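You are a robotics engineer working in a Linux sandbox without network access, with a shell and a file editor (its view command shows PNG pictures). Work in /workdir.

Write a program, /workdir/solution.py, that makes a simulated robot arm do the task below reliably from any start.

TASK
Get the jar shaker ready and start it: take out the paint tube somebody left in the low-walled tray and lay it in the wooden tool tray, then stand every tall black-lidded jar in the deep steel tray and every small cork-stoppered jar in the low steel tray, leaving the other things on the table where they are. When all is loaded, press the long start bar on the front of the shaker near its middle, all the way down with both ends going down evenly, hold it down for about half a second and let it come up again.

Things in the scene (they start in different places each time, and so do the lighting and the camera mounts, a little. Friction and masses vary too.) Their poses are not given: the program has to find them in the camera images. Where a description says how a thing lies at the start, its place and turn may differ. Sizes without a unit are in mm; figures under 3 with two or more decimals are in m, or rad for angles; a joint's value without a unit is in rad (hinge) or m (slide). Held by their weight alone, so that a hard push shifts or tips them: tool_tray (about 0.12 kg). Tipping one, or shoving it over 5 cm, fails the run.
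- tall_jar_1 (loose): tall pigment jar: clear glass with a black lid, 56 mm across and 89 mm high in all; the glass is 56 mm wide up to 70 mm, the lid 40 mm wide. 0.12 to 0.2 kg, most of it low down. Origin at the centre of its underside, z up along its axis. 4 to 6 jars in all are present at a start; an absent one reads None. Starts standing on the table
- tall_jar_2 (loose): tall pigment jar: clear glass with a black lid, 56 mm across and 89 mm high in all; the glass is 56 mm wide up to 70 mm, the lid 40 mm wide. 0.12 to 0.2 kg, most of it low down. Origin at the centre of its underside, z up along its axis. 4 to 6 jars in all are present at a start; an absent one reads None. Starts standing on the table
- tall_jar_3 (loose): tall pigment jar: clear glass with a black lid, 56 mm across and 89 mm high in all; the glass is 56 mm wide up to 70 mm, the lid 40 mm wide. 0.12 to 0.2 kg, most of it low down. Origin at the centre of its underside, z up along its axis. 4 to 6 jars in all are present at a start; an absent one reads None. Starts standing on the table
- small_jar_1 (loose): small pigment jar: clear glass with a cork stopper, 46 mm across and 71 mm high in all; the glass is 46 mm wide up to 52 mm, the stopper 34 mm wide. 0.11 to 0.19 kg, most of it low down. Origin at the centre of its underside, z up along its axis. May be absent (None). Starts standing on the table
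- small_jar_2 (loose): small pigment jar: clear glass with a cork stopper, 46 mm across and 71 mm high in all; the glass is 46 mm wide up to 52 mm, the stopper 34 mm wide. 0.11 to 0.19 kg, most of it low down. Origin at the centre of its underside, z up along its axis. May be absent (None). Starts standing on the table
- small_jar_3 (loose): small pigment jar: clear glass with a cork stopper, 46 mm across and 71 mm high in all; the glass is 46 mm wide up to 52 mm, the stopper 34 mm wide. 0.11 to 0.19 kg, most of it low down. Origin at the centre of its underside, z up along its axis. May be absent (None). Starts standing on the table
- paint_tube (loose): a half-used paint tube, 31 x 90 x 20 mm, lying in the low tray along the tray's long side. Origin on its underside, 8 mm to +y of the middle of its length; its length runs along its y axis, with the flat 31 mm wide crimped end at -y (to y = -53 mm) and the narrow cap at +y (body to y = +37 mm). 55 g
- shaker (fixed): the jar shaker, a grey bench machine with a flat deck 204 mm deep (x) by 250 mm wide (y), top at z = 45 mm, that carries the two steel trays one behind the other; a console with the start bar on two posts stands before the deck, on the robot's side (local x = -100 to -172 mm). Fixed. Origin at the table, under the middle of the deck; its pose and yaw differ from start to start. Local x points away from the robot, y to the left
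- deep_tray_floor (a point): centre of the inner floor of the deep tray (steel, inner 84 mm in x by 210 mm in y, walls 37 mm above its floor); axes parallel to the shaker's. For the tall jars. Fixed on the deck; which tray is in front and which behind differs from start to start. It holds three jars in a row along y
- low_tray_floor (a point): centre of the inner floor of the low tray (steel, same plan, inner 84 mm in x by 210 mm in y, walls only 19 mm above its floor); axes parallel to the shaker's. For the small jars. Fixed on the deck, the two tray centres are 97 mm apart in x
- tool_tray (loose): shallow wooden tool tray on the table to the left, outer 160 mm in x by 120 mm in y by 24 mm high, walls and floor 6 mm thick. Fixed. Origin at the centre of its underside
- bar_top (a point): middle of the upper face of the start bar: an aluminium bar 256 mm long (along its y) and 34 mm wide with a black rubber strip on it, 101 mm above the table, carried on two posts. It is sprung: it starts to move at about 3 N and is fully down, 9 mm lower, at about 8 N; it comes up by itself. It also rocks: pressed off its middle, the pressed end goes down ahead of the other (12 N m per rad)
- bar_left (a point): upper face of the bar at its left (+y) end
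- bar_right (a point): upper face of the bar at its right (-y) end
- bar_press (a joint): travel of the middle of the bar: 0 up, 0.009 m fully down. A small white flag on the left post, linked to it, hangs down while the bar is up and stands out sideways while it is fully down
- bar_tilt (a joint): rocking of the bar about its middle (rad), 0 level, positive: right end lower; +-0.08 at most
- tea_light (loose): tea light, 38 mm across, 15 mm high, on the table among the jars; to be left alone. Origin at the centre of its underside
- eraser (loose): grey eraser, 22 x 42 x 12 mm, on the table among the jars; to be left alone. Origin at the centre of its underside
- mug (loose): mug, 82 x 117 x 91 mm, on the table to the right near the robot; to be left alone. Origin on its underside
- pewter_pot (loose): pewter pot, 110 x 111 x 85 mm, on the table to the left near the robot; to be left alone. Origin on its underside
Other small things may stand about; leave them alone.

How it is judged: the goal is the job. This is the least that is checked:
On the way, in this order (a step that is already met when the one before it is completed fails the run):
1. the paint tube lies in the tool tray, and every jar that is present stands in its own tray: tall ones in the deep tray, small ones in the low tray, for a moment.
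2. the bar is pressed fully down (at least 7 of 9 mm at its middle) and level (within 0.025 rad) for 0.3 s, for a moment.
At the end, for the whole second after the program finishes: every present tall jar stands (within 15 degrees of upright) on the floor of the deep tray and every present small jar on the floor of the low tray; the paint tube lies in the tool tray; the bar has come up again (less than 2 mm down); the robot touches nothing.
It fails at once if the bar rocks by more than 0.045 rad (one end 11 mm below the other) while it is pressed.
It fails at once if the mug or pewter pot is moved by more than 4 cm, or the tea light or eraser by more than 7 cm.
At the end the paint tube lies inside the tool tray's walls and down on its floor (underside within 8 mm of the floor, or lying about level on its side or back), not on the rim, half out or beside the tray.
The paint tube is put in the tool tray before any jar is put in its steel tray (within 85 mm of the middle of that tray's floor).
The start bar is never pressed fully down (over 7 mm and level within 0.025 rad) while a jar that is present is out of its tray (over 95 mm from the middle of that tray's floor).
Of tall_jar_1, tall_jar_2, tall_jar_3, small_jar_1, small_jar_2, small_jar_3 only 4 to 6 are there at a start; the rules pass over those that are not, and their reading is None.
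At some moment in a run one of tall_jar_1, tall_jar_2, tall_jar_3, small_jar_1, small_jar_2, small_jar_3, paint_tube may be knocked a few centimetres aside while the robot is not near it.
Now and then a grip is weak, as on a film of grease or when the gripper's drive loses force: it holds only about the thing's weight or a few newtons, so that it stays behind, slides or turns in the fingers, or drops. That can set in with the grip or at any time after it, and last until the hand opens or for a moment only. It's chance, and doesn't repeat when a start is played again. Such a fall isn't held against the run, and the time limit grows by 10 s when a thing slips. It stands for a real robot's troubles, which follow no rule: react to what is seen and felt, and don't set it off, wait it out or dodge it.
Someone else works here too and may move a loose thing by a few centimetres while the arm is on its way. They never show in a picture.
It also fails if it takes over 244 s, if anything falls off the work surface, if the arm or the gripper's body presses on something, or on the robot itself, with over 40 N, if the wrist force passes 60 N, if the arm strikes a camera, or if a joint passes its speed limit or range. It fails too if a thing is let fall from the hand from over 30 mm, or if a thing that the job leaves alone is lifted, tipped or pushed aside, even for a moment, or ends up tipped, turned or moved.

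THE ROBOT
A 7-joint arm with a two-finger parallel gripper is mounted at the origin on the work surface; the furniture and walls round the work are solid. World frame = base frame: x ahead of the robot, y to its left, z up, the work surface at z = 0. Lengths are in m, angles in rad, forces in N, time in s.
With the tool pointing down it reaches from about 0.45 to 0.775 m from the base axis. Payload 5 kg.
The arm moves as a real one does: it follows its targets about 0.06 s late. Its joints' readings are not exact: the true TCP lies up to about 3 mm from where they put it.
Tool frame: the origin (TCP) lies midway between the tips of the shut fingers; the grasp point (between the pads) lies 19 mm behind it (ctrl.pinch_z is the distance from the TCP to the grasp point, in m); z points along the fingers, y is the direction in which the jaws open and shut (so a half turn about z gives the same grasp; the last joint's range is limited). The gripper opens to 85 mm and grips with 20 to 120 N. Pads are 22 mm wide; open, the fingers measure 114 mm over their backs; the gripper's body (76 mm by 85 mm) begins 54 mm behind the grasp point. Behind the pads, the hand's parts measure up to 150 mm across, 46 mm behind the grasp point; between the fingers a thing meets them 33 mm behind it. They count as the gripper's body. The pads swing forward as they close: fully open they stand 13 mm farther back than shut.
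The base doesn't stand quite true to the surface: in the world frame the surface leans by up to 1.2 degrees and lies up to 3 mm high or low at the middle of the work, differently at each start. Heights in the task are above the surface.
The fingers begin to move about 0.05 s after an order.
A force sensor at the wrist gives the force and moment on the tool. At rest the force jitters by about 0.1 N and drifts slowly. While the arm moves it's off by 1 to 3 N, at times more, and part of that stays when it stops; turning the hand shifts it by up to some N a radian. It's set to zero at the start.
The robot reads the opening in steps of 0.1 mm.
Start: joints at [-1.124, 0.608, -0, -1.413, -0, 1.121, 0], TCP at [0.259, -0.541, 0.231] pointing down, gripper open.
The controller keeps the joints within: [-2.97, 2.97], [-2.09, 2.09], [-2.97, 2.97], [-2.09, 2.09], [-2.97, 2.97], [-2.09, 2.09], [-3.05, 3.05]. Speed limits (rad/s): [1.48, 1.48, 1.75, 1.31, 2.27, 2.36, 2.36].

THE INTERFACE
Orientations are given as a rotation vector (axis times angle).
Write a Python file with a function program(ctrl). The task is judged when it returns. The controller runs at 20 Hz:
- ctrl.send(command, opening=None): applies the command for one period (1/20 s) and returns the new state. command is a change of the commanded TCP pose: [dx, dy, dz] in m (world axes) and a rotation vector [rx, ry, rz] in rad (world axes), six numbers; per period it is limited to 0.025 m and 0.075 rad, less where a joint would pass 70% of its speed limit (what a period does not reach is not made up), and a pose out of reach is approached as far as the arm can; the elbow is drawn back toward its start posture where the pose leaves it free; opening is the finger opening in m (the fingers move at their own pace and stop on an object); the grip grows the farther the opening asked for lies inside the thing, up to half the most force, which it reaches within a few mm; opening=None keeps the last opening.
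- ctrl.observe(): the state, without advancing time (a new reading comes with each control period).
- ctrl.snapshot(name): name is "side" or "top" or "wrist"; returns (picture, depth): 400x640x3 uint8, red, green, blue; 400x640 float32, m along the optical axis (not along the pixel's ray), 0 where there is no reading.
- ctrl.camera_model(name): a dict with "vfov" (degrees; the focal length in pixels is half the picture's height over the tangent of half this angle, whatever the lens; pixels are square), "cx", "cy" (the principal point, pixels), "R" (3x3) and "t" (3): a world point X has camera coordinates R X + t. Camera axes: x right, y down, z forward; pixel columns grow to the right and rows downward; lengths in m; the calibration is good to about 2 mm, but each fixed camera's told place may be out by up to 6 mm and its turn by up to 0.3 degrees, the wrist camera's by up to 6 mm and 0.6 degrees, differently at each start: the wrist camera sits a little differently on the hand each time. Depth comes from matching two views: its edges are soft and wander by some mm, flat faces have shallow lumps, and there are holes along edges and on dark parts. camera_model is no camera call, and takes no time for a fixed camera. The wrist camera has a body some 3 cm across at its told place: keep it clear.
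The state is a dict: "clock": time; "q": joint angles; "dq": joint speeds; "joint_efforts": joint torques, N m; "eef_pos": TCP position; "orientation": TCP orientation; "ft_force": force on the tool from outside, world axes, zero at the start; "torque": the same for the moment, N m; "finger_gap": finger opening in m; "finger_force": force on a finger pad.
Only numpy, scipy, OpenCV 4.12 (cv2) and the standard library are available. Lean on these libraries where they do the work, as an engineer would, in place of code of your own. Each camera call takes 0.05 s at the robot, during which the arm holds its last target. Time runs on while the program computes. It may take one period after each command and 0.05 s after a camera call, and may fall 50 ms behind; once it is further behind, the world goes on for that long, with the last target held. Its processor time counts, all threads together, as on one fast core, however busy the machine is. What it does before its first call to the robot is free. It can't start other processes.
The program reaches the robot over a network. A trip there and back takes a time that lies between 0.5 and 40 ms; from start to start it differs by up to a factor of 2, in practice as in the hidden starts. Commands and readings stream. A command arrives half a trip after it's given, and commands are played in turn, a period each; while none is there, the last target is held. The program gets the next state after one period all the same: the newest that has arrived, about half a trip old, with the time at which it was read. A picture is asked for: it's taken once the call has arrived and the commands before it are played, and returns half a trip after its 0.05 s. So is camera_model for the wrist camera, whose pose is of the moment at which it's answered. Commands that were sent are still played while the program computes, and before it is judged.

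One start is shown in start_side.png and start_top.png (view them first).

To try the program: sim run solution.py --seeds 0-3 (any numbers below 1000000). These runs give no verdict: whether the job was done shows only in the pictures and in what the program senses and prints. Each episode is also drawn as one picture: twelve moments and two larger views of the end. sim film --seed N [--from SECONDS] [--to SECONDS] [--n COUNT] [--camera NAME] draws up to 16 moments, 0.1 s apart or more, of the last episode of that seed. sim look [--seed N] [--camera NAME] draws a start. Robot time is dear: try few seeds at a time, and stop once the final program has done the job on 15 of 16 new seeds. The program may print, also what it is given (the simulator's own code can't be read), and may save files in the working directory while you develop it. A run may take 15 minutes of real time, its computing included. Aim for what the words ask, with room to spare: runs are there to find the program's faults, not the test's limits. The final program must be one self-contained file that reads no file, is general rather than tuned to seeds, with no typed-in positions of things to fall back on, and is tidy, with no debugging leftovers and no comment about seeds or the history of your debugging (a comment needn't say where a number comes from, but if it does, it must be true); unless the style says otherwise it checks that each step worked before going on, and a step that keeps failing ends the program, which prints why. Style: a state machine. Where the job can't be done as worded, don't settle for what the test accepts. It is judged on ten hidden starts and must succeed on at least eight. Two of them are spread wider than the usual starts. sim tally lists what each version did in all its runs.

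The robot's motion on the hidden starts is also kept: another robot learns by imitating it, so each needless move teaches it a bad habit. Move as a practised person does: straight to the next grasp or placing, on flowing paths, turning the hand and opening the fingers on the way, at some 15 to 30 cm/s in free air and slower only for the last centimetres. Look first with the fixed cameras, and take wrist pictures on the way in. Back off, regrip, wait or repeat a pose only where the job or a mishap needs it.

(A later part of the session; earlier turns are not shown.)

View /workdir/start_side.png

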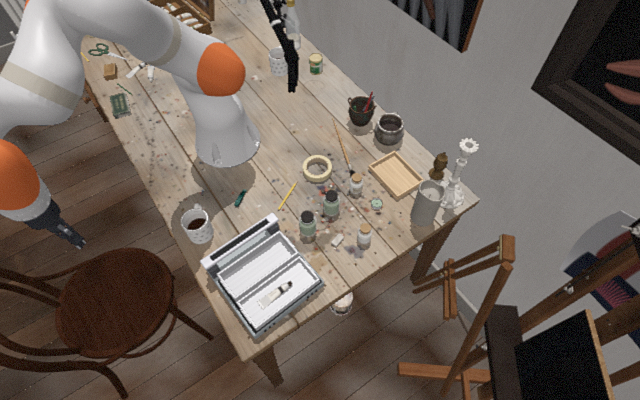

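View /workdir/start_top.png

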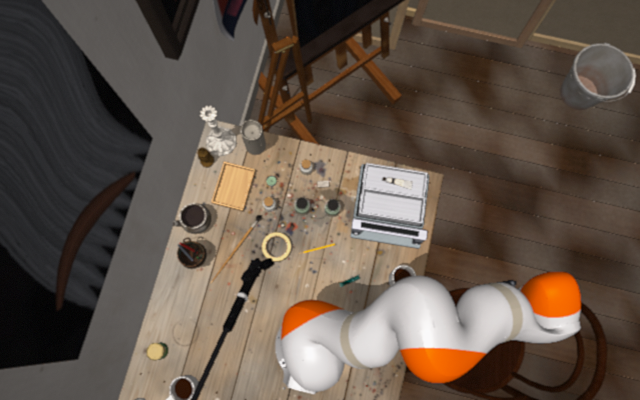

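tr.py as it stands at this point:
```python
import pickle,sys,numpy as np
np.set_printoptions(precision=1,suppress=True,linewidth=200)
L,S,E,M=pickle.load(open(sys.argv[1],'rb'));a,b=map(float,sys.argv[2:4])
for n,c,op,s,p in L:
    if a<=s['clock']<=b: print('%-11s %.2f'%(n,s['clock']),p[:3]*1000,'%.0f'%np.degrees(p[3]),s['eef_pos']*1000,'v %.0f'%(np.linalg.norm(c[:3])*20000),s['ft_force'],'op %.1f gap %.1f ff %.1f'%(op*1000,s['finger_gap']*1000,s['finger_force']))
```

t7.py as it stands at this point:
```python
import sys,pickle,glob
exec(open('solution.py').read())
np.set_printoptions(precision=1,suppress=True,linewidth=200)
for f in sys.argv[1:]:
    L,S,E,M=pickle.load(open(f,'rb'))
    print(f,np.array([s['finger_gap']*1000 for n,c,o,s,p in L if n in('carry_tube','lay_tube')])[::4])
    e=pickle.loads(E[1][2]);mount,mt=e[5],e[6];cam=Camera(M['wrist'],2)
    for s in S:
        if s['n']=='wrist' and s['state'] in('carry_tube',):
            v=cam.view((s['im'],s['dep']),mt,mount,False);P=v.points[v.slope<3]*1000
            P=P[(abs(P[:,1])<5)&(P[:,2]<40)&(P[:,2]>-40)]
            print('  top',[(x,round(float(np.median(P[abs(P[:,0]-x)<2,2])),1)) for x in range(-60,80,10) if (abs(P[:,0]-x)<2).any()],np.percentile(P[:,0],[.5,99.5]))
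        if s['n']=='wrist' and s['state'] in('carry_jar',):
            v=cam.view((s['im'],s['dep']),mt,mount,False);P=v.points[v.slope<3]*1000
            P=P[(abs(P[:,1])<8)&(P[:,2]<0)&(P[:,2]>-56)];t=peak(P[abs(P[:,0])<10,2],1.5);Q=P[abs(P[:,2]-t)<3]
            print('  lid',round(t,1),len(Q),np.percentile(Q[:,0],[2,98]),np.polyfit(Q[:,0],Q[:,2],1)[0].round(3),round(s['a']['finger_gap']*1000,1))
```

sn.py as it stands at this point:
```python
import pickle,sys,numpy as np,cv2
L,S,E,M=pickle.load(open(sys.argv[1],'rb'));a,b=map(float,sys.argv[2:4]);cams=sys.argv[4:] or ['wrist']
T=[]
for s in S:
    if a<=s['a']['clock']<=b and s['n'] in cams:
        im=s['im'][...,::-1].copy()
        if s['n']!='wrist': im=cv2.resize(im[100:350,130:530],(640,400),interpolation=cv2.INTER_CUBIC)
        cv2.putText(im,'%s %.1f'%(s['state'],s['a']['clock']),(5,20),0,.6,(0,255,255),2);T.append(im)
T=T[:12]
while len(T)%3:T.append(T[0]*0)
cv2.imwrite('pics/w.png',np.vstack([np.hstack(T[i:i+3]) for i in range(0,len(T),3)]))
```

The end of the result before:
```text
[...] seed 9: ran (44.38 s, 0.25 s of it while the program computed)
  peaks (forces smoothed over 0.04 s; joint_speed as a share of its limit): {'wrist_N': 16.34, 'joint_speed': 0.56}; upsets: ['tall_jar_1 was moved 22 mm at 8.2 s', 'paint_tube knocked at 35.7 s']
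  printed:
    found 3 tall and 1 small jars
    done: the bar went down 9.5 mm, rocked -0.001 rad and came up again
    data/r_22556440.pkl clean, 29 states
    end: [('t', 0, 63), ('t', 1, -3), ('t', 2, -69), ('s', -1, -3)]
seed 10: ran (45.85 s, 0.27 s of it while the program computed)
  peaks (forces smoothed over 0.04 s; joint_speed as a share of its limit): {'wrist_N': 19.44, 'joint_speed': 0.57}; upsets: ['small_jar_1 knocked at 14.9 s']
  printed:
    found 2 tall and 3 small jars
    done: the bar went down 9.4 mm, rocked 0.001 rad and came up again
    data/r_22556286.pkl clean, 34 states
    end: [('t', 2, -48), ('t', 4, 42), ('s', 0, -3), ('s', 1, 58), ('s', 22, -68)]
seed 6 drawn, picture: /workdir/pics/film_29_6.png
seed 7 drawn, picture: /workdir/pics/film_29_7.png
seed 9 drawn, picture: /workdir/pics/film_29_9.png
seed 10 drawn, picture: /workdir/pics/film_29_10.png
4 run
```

```bash
cd /workdir; wc solution.py; grep -n "^class\|^def \|^# ---" solution.py | cut -c1-50 | tr '\n' ';'; echo; python3 tr.py data/r_22557732.pkl 49 50; python3 tr.py data/r_22557732.pkl 45.4 47.6 | awk 'NR%3==0'; python3 t7.py data/r_22557732.pkl
```

View /workdir/pics/film_29_6.png

```text
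 1534  8463 72724 solution.py
19:# ---------------------------------------------;45:class Failure(Exception):;49:# ---------------------------------------------;51:def unit(angle):;55:def wrap(angle, period=2 * np.pi):;59:def distance(a, b):;63:def peak(values, width):;73:def outside(xy, half):;78:def lattice(half, step=0.004):;84:def outline(half):;89:def disc(radius):;94:def at_height(xy, z):;98:def cells(xy):;103:def cell_centre(i, j):;107:def grid_sum(points, weights):;112:def grid_max(points):;119:def kernel_offsets(reach):;125:def round_kernel(radius):;129:def clusters(points, area, least):;136:def long_axis(xy, weights=None):;143:class Frame:;158:def fit_frame(start, points, misfit):;170:def thinned(points, most=500):;174:# --------------------------------------------;176:class Camera:;204:class View:;216:def fit_surface(points):;229:def mount_error(points, gap):;249:def find_bar(view):;262:def find_tool_tray(views):;280:def fit_fallen_jar(points, kinds):;307:# --------------------------------------------;310:class Jar:;317:class FallenJar:;324:class Scene:;582:# --------------------------------------------;586:def pose_at(xy, z, yaw, pitch=0.0):;590:def raised(pose, height):;594:def tool_turn(pose):;598:def hand_blocks(gap, load=None, pitch=0.0):;618:def leaning(block, pitch):;627:def block_gaps(poses, blocks, obstacles, margi;642:def clearance(poses, blocks, obstacles, enough;650:def roomiest(poses, cost, blocks, obstacles, e;661:def smoothstep(t):;666:def line(start, goal):;670:def descent(start, goal, within):;680:def arch(start, goal, blocks, obstacles, besid;706:def joint_angles(poses):;722:def reachable(poses):;728:def usable(pose, blocks, obstacles, room):;732:class Arm:;907:# --------------------------------------------;909:class Job:;1525:def flatten(view, plane):;1530:def program(ctrl):;
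carry_jar   49.02 [599.6  74.9 192.8] 72 [601.5  81.6 192.4] v 271 [-0.2 -0.3 -1.6] op 0.0 gap 43.3 ff 61.3
carry_jar   49.07 [601.3  61.4 192.9] 74 [603.1  68.2 192.5] v 272 [-1.9  0.2 -1.4] op 0.0 gap 43.3 ff 61.3
carry_jar   49.12 [602.9  47.9 193. ] 76 [604.8  54.7 192.5] v 272 [-0.8 -1.6 -2.9] op 0.0 gap 43.3 ff 61.3
carry_jar   49.17 [604.6  34.4 193.1] 78 [606.4  41.3 192.5] v 273 [-0.3 -0.6 -1. ] op 0.0 gap 43.3 ff 61.3
carry_jar   49.22 [606.2  20.9 193.2] 80 [608.   27.7 192.5] v 273 [-0.7 -0.8 -1.2] op 0.0 gap 43.3 ff 61.3
carry_jar   49.27 [607.8   7.3 193.3] 82 [609.7  14.2 192.6] v 274 [-0.7  0.9 -1.1] op 0.0 gap 43.3 ff 61.3
carry_jar   49.32 [609.5  -6.3 193.4] 83 [611.3   0.6 192.6] v 275 [ 0.3 -1.4 -1.5] op 0.0 gap 43.3 ff 61.2
carry_jar   49.37 [611.2 -19.9 193.4] 84 [613.  -13.  192.6] v 275 [ 0.  -1.  -1.1] op 0.0 gap 43.3 ff 61.2
carry_jar   49.42 [612.8 -33.6 193.2] 86 [614.7 -26.7 192.4] v 276 [-1.1 -0.4 -1.2] op 0.0 gap 44.6 ff 15.5
carry_jar   49.47 [614.5 -47.3 192.3] 87 [616.3 -40.3 191.9] v 166 [-0.4 -0.7 -1.3] op 0.0 gap 43.6 ff 43.2
carry_jar   49.52 [615.5 -55.5 191.8] 87 [617.6 -51.6 191.1] v 69 [-0.5 -4.1 -1. ] op 0.0 gap 43.1 ff 64.0
carry_jar   49.57 [615.9 -58.9 191.6] 87 [618.2 -58.1 190.6] v 0 [-0.5 -5.8 -1.6] op 0.0 gap 43.1 ff 64.0
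check_load  49.62 [615.9 -58.9 191.6] 87 [618.5 -60.1 190.5] v 0 [-0.8 -2.8 -1.9] op 0.0 gap 43.1 ff 64.0
carry_jar   49.74 [615.9 -58.9 191.6] 87 [618.5 -59.6 190.5] v 16 [-1.1 -0.5 -1.8] op 0.0 gap 43.1 ff 64.0
carry_jar   49.79 [616.  -59.6 191.4] 87 [618.6 -59.9 190.4] v 46 [-1.4  0.1 -1.3] op 0.0 gap 43.1 ff 64.0
carry_jar   49.84 [616.2 -61.9 190.8] 87 [618.8 -61.3 190.1] v 77 [-0.3  0.6 -1.3] op 0.0 gap 43.1 ff 64.0
carry_jar   49.89 [616.7 -65.5 189.7] 88 [619.1 -64.1 189.2] v 108 [-0.8  0.8 -2.1] op 0.0 gap 43.1 ff 64.0
carry_jar   49.94 [617.3 -70.7 188.2] 88 [619.7 -68.3 188. ] v 139 [-0.7 -0.7 -1.7] op 0.0 gap 43.1 ff 64.0
carry_jar   49.99 [618.1 -77.3 186.2] 88 [620.4 -74.1 186.2] v 164 [-1.   0.1 -1.6] op 0.0 gap 43.1 ff 64.0
reach_jar   45.52 [561.4 403.2 164.6] 28 [563.7 401.8 169.1] v 84 [-0.4  1.9 -0.6] op 68.0 gap 68.0 ff 0.0
grasp_jar   45.74 [561.3 404.  153.3] 28 [563.6 403.5 157.2] v 121 [-1.3  0.4  2.1] op 68.0 gap 68.0 ff 0.0
grasp_jar   45.89 [560.9 404.5 132. ] 28 [563.1 404.  137.9] v 154 [-0.4  0.1  0.8] op 68.0 gap 68.0 ff 0.0
grasp_jar   46.04 [560.3 405.5 108.9] 28 [562.1 405.  114.7] v 154 [-0.7  0.4 -0.3] op 68.0 gap 68.0 ff 0.0
grasp_jar   46.19 [559.6 406.5  85.8] 28 [561.  406.1  91.5] v 154 [ 0.1 -0.3 -0.2] op 68.0 gap 68.0 ff 0.0
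grasp_jar   46.34 [559.3 407.   62.7] 28 [560.3 406.7  68.4] v 154 [-2.  -0.4 -0.6] op 68.0 gap 68.0 ff 0.0
grasp_jar   46.49 [559.3 407.   40. ] 28 [559.9 406.9  45.5] v 114 [-0.8 -0.8 -0.1] op 68.0 gap 68.0 ff 0.0
grasp_jar   46.64 [559.3 407.   27.8] 28 [559.5 406.8  30.5] v 17 [-1.4 -0.1 -0.9] op 68.0 gap 68.0 ff 0.0
grasp_jar   46.87 [559.3 407.   28. ] 28 [559.6 406.9  28.9] v 20 [-0.5 -0.7 -0.7] op 0.0 gap 47.4 ff 0.0
carry_jar   47.02 [559.3 407.   31. ] 28 [559.7 406.9  31.8] v 43 [-0.6 -0.7 -2.3] op 0.0 gap 43.3 ff 61.2
carry_jar   47.17 [559.3 407.   41.7] 28 [559.7 406.7  40.1] v 140 [-1.4 -0.6 -3.7] op 0.0 gap 43.3 ff 61.2
carry_jar   47.32 [559.3 407.   67.9] 28 [560.  406.6  63.3] v 243 [-1.5 -0.7 -3.9] op 0.0 gap 43.3 ff 61.2
carry_jar   47.47 [559.3 407.  107.5] 28 [560.7 406.6 101.1] v 277 [-0.8  0.9 -3. ] op 0.0 gap 43.3 ff 61.2
data/r_22557732.pkl [21.7 21.7 21.7 21.7 21.7 21.7 21.7 21.7 21.7 21.7 21.7 21.7 21.7 21.7 21.7 21.7 21.7 21.7 23.1 23.1 23.1 23.1]
  top [(-30, -16.2), (-20, -16.6), (-10, -15.5), (0, -13.3), (10, -11.4), (20, -8.4), (30, -4.5), (40, -1.3), (50, 0.9)] [-32.1  55.5]
  lid -43.2 1149 [-6.4 20.9] 0.045 52.3
  lid -44.7 1103 [-5.  20.4] 0.039 50.9
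  lid -44.3 1082 [-5.7 16.6] 0.039 43.1
  lid -44.8 1161 [-5.2 20.3] 0.036 52.2
  lid -43.4 1075 [-6.5 16.3] 0.035 42.5
  lid -40.7 1152 [-9.1 16.3] 0.024 43.1
```

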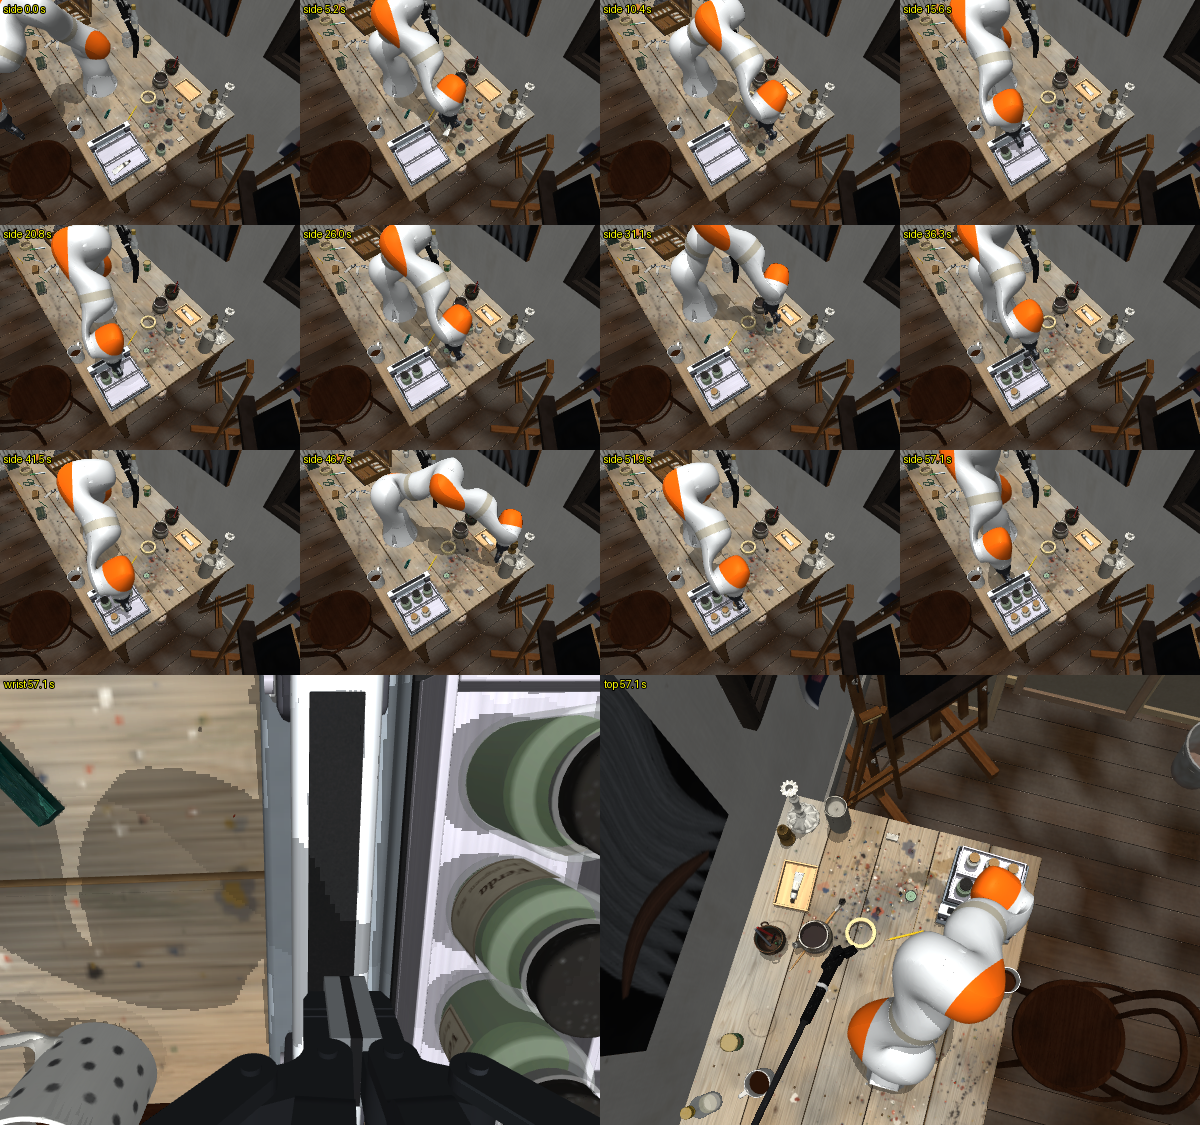

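```bash
cd /workdir; cat > inj.py <<'E'
_send=Rec.send
ST=dict(n=-1,k=0,drop=0,done=set())
def HOOK(job,state):
    if state.__name__ in('carry_jar','carry_tube') and job.ctrl.L[-1][0].startswith('grasp'): ST['n']+=1; ST['k']=0
    return state
def send(s,cmd,op=None):
    ST['k']+=1
    if s.name.startswith('carry') and PLAN.get(ST['n'])==ST['k']: ST['drop']=4; print('  [inject drop at',s.job.arm.pose.round(3),']')
    if ST['drop']>0: ST['drop']-=1; op=s.job.arm.held_gap+.006
    return _send(s,cmd,op)
Rec.send=send
E
(cat dev.py; echo "PLAN={0:26,2:18,4:22}"; cat inj.py) > x.py; sim run x.py --seeds 2,3
```

```text
seed 2: ran (26.74 s, 1.11 s of it while the program computed)
  peaks (forces smoothed over 0.04 s; joint_speed as a share of its limit): {'wrist_N': 21.31, 'joint_speed': 0.43}; upsets: ['tall_jar_2 was moved 19 mm at 4.9 s']
  printed:
    found 2 tall and 2 small jars
      [inject drop at [ 0.531  0.035  0.122 -1.233  0.   ] ]
    5.4 s: the load slipped out of the fingers
    7.0 s: there is no room for a finger beside the tube
      [inject drop at [ 0.604  0.035  0.145 -1.693  0.   ] ]
    21.6 s: the load slipped out of the fingers
    stopped: there is no free place on the table
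    data/r_22565528.pkl survey@0.0 choose@0.4 reach_tube@0.4 grasp_tube@2.7 carry_tube@3.7 check_load@5.2 search@5.4 choose@6.4 reach_tube@6.4 grasp_tube@7.0 shift_tube@7.0 reach_tube@10.8 grasp_tube@11.6 carry_tube@12.7 lay_tube@15.1 choose@16.8 reach_jar@16.8 grasp_jar@19.0 carry_jar@20.1 check_load@21.2 search@21.6 reach_fallen@22.2 lay_out_jar@24.6
    end: [('s', 15, 379)]
seed 3: stopped at 82.04 s: the program stopped with an error, or used up its computing time (82.04 s, 0.62 s of it while the program computed)
  peaks (forces smoothed over 0.04 s; joint_speed as a share of its limit): {'wrist_N': 22.43, 'joint_speed': 0.63}; upsets: ['tall_jar_1 was moved 25 mm at 7.9 s', 'paint_tube knocked at 29.9 s']
  printed:
    Traceback (most recent call last):
      File "/workdir/x.py", line 1562, in program
        pickle.dump((r.L,r.S,r.E,r.M),open(fn,'wb'))
        ~~~~~~~~~~~^^^^^^^^^^^^^^^^^^^^^^^^^^^^^^^^^
    OSError: [Errno 27] File too large
    found 2 tall and 2 small jars
      [inject drop at [ 0.529  0.035  0.122 -1.073  0.   ] ]
    5.5 s: the load slipped out of the fingers
    7.3 s: there is no room for a finger beside the tube
      [inject drop at [ 0.452  0.052  0.161 -1.547  0.   ] ]
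    20.8 s: the load slipped out of the fingers
      [inject drop at [ 0.517  0.075  0.13  -1.547  0.   ] ]
    41.3 s: the load slipped out of the fingers
    48.6 s: a fallen jar had to be moved before it could be stood up
    done: the bar went down 9.4 mm, rocked -0.002 rad and came up again
    data/r_22572533.pkl survey@0.0 choose@0.4 reach_tube@0.4 grasp_tube@2.7 carry_tube@3.8 check_load@5.3 search@5.5 choose@6.5 reach_tube@6.5 grasp_tube@7.3 shift_tube@7.3 reach_tube@10.6 grasp_tube@11.3 carry_tube@12.5 lay_tube@14.7 choose@16.3 reach_jar@16.3 grasp_jar@18.2 carry_jar@19.3 check_load@20.4 search@20.8 reach_fallen@21.4 right_jar@24.4 choose@30.7 reach_jar@30.7 grasp_jar@32.3 carry_jar@33.4 stand_jar@35.2 choose@36.3 reach_jar@36.3 grasp_jar@38.6 carry_jar@39.7 check_load@41.0 search@41.3 reach_fallen@42.2 lay_out_jar@45.3 reach_fallen@48.6 right_jar@51.8 choose@58.1 reach_jar@58.1 grasp_jar@59.9 carry_jar@61.4 stand_jar@63.2 choose@64.1 reach_jar@64.1 grasp_jar@66.5 carry_jar@67.6 stand_jar@69.5 choose@70.8 reach_jar@70.8 grasp_jar@73.4 carry_jar@74.4 stand_jar@77.1 choose@78.5 reach_bar@78.5 press_bar@79.8
seed 2 drawn, picture: /workdir/pics/film_31_2.png
seed 3 drawn, picture: /workdir/pics/film_31_3.png
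2 run
```

```bash
cd /workdir; python3 sn.py data/r_22565528.pkl 5 30; python3 tr.py data/r_22565528.pkl 7 11 | awk 'NR%3==0'; sim film --seed 3 --from 21 --to 59 --n 16
```

View /workdir/pics/w.png

```text
shift_tube  7.11 [519.1  82.2  92.6] -61 [519.2  80.1  93.1] v 99 [ 1.  -0.6  1.6] op 0.0 gap 33.2 ff 0.0
shift_tube  7.26 [516.5  87.   78.9] -61 [516.7  84.7  79.5] v 99 [-0.1 -0.7  0.5] op 0.0 gap 10.6 ff 0.0
shift_tube  7.41 [513.9  91.6  65.1] -61 [514.1  89.8  65.9] v 98 [-0.4 -0.3  0. ] op 0.0 gap 0.0 ff 0.0
shift_tube  7.56 [513.6  92.2  50.4] -61 [513.5  91.2  51.3] v 99 [ 0.6 -0.3  0.5] op 0.0 gap 0.0 ff 0.0
shift_tube  7.71 [513.6  92.2  35.6] -61 [513.5  91.4  36.5] v 99 [-0.1 -0.5 -0.6] op 0.0 gap 0.0 ff 0.0
shift_tube  7.86 [513.6  92.2  23.9] -61 [513.4  91.6  23.9] v 17 [-0.9 -0.7 -1.5] op 0.0 gap 0.0 ff 0.0
shift_tube  8.01 [513.6  92.2  23. ] -61 [513.5  91.7  21.9] v 0 [ 0.1 -0.4  0.2] op 0.0 gap 0.0 ff 0.0
shift_tube  8.16 [513.6  92.2  22.8] -61 [513.5  91.7  21.9] v 3 [ 0.2 -0.4  0.2] op 0.0 gap 0.0 ff 0.0
shift_tube  8.31 [513.6  92.2  22.4] -61 [513.5  91.7  21.5] v 3 [ 0.  -0.3 -0. ] op 0.0 gap 0.0 ff 0.0
shift_tube  8.46 [513.6  92.2  21.9] -61 [513.5  91.7  21. ] v 3 [ 0.4 -0.5  0. ] op 0.0 gap 0.0 ff 0.0
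shift_tube  8.61 [513.6  92.2  21.5] -61 [513.5  91.7  20.6] v 3 [ 0.2 -0.7 -0.2] op 0.0 gap 0.0 ff 0.0
shift_tube  8.76 [513.6  92.2  21. ] -61 [513.5  91.7  20.1] v 3 [ 0.2 -0.5 -0.1] op 0.0 gap 0.0 ff 0.0
shift_tube  8.91 [513.6  92.2  20.6] -61 [513.5  91.7  19.7] v 3 [ 0.2 -0.5  0.1] op 0.0 gap 0.0 ff 0.0
shift_tube  9.06 [513.6  92.2  20.1] -61 [513.5  91.7  19.2] v 3 [ 0.2 -0.6  0.3] op 0.0 gap 0.0 ff 0.0
shift_tube  9.21 [513.6  92.2  19.7] -61 [513.6  91.8  18.8] v 3 [ 0.2 -0.5  2. ] op 0.0 gap -0.0 ff 1.1
shift_tube  9.36 [512.9  91.8  19.4] -61 [513.3  91.6  18.6] v 17 [0.6 0.8 8.8] op 0.0 gap -0.0 ff 4.2
shift_tube  9.51 [510.7  90.6  19.4] -61 [511.3  90.5  18.6] v 17 [ 0.8  1.4 10.8] op 0.0 gap 0.0 ff 5.4
shift_tube  9.66 [508.5  89.3  19.4] -61 [509.3  89.3  18.8] v 17 [ 2.   2.2 14.4] op 0.0 gap 0.0 ff 7.0
shift_tube  9.81 [506.3  88.1  19.6] -61 [507.3  88.2  18.9] v 17 [ 1.9  2.8 16.3] op 0.0 gap 0.0 ff 8.3
shift_tube  9.96 [504.1  86.9  19.8] -61 [505.2  87.   19.2] v 17 [ 1.9  3.1 18.9] op 0.0 gap 0.0 ff 9.5
shift_tube  10.11 [502.   85.7  20. ] -61 [503.   85.8  19.4] v 17 [ 0.9  4.2 20.5] op 0.0 gap 0.0 ff 10.4
shift_tube  10.26 [499.8  84.5  20.3] -61 [500.6  84.6  19.6] v 17 [-0.7  3.7 19.9] op 0.0 gap 0.0 ff 9.9
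shift_tube  10.41 [497.6  83.2  20.6] -61 [498.2  83.3  19.8] v 17 [-1.8  3.1 16.2] op 0.0 gap -0.0 ff 7.9
shift_tube  10.56 [495.4  82.   20.8] -61 [495.8  81.9  19.8] v 17 [-1.6  1.4 10.7] op 0.0 gap -0.0 ff 5.3
shift_tube  10.71 [493.2  80.8  20.9] -61 [493.5  80.6  19.7] v 17 [-0.3  0.8  4.6] op 0.0 gap -0.0 ff 2.3
reach_tube  10.86 [491.8  80.   21.7] -61 [491.7  79.5  20.1] v 50 [-0.3 -0.5 -1.2] op 0.0 gap -0.0 ff 0.0
picture: /workdir/pics/part_0_3.png
```

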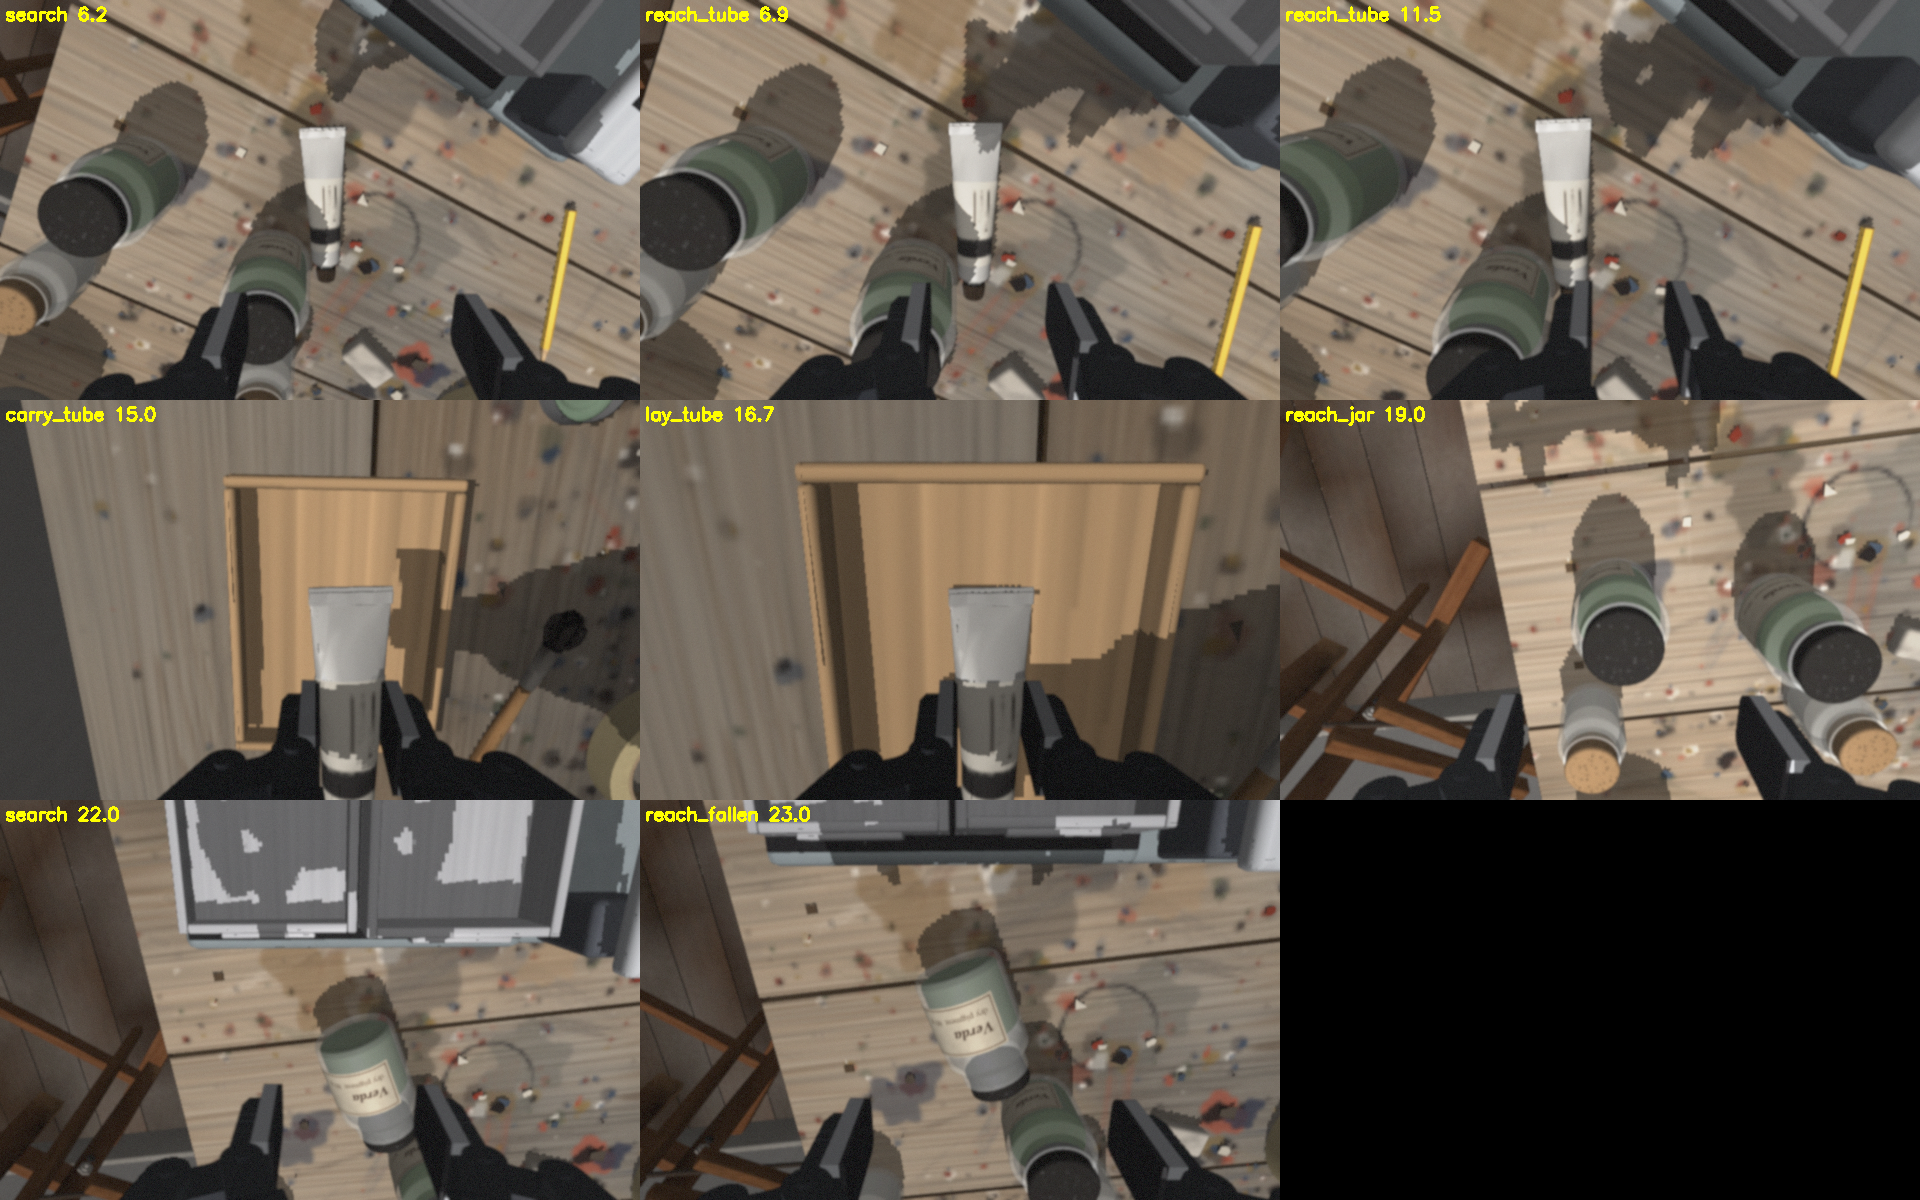

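View /workdir/pics/part_0_3.png

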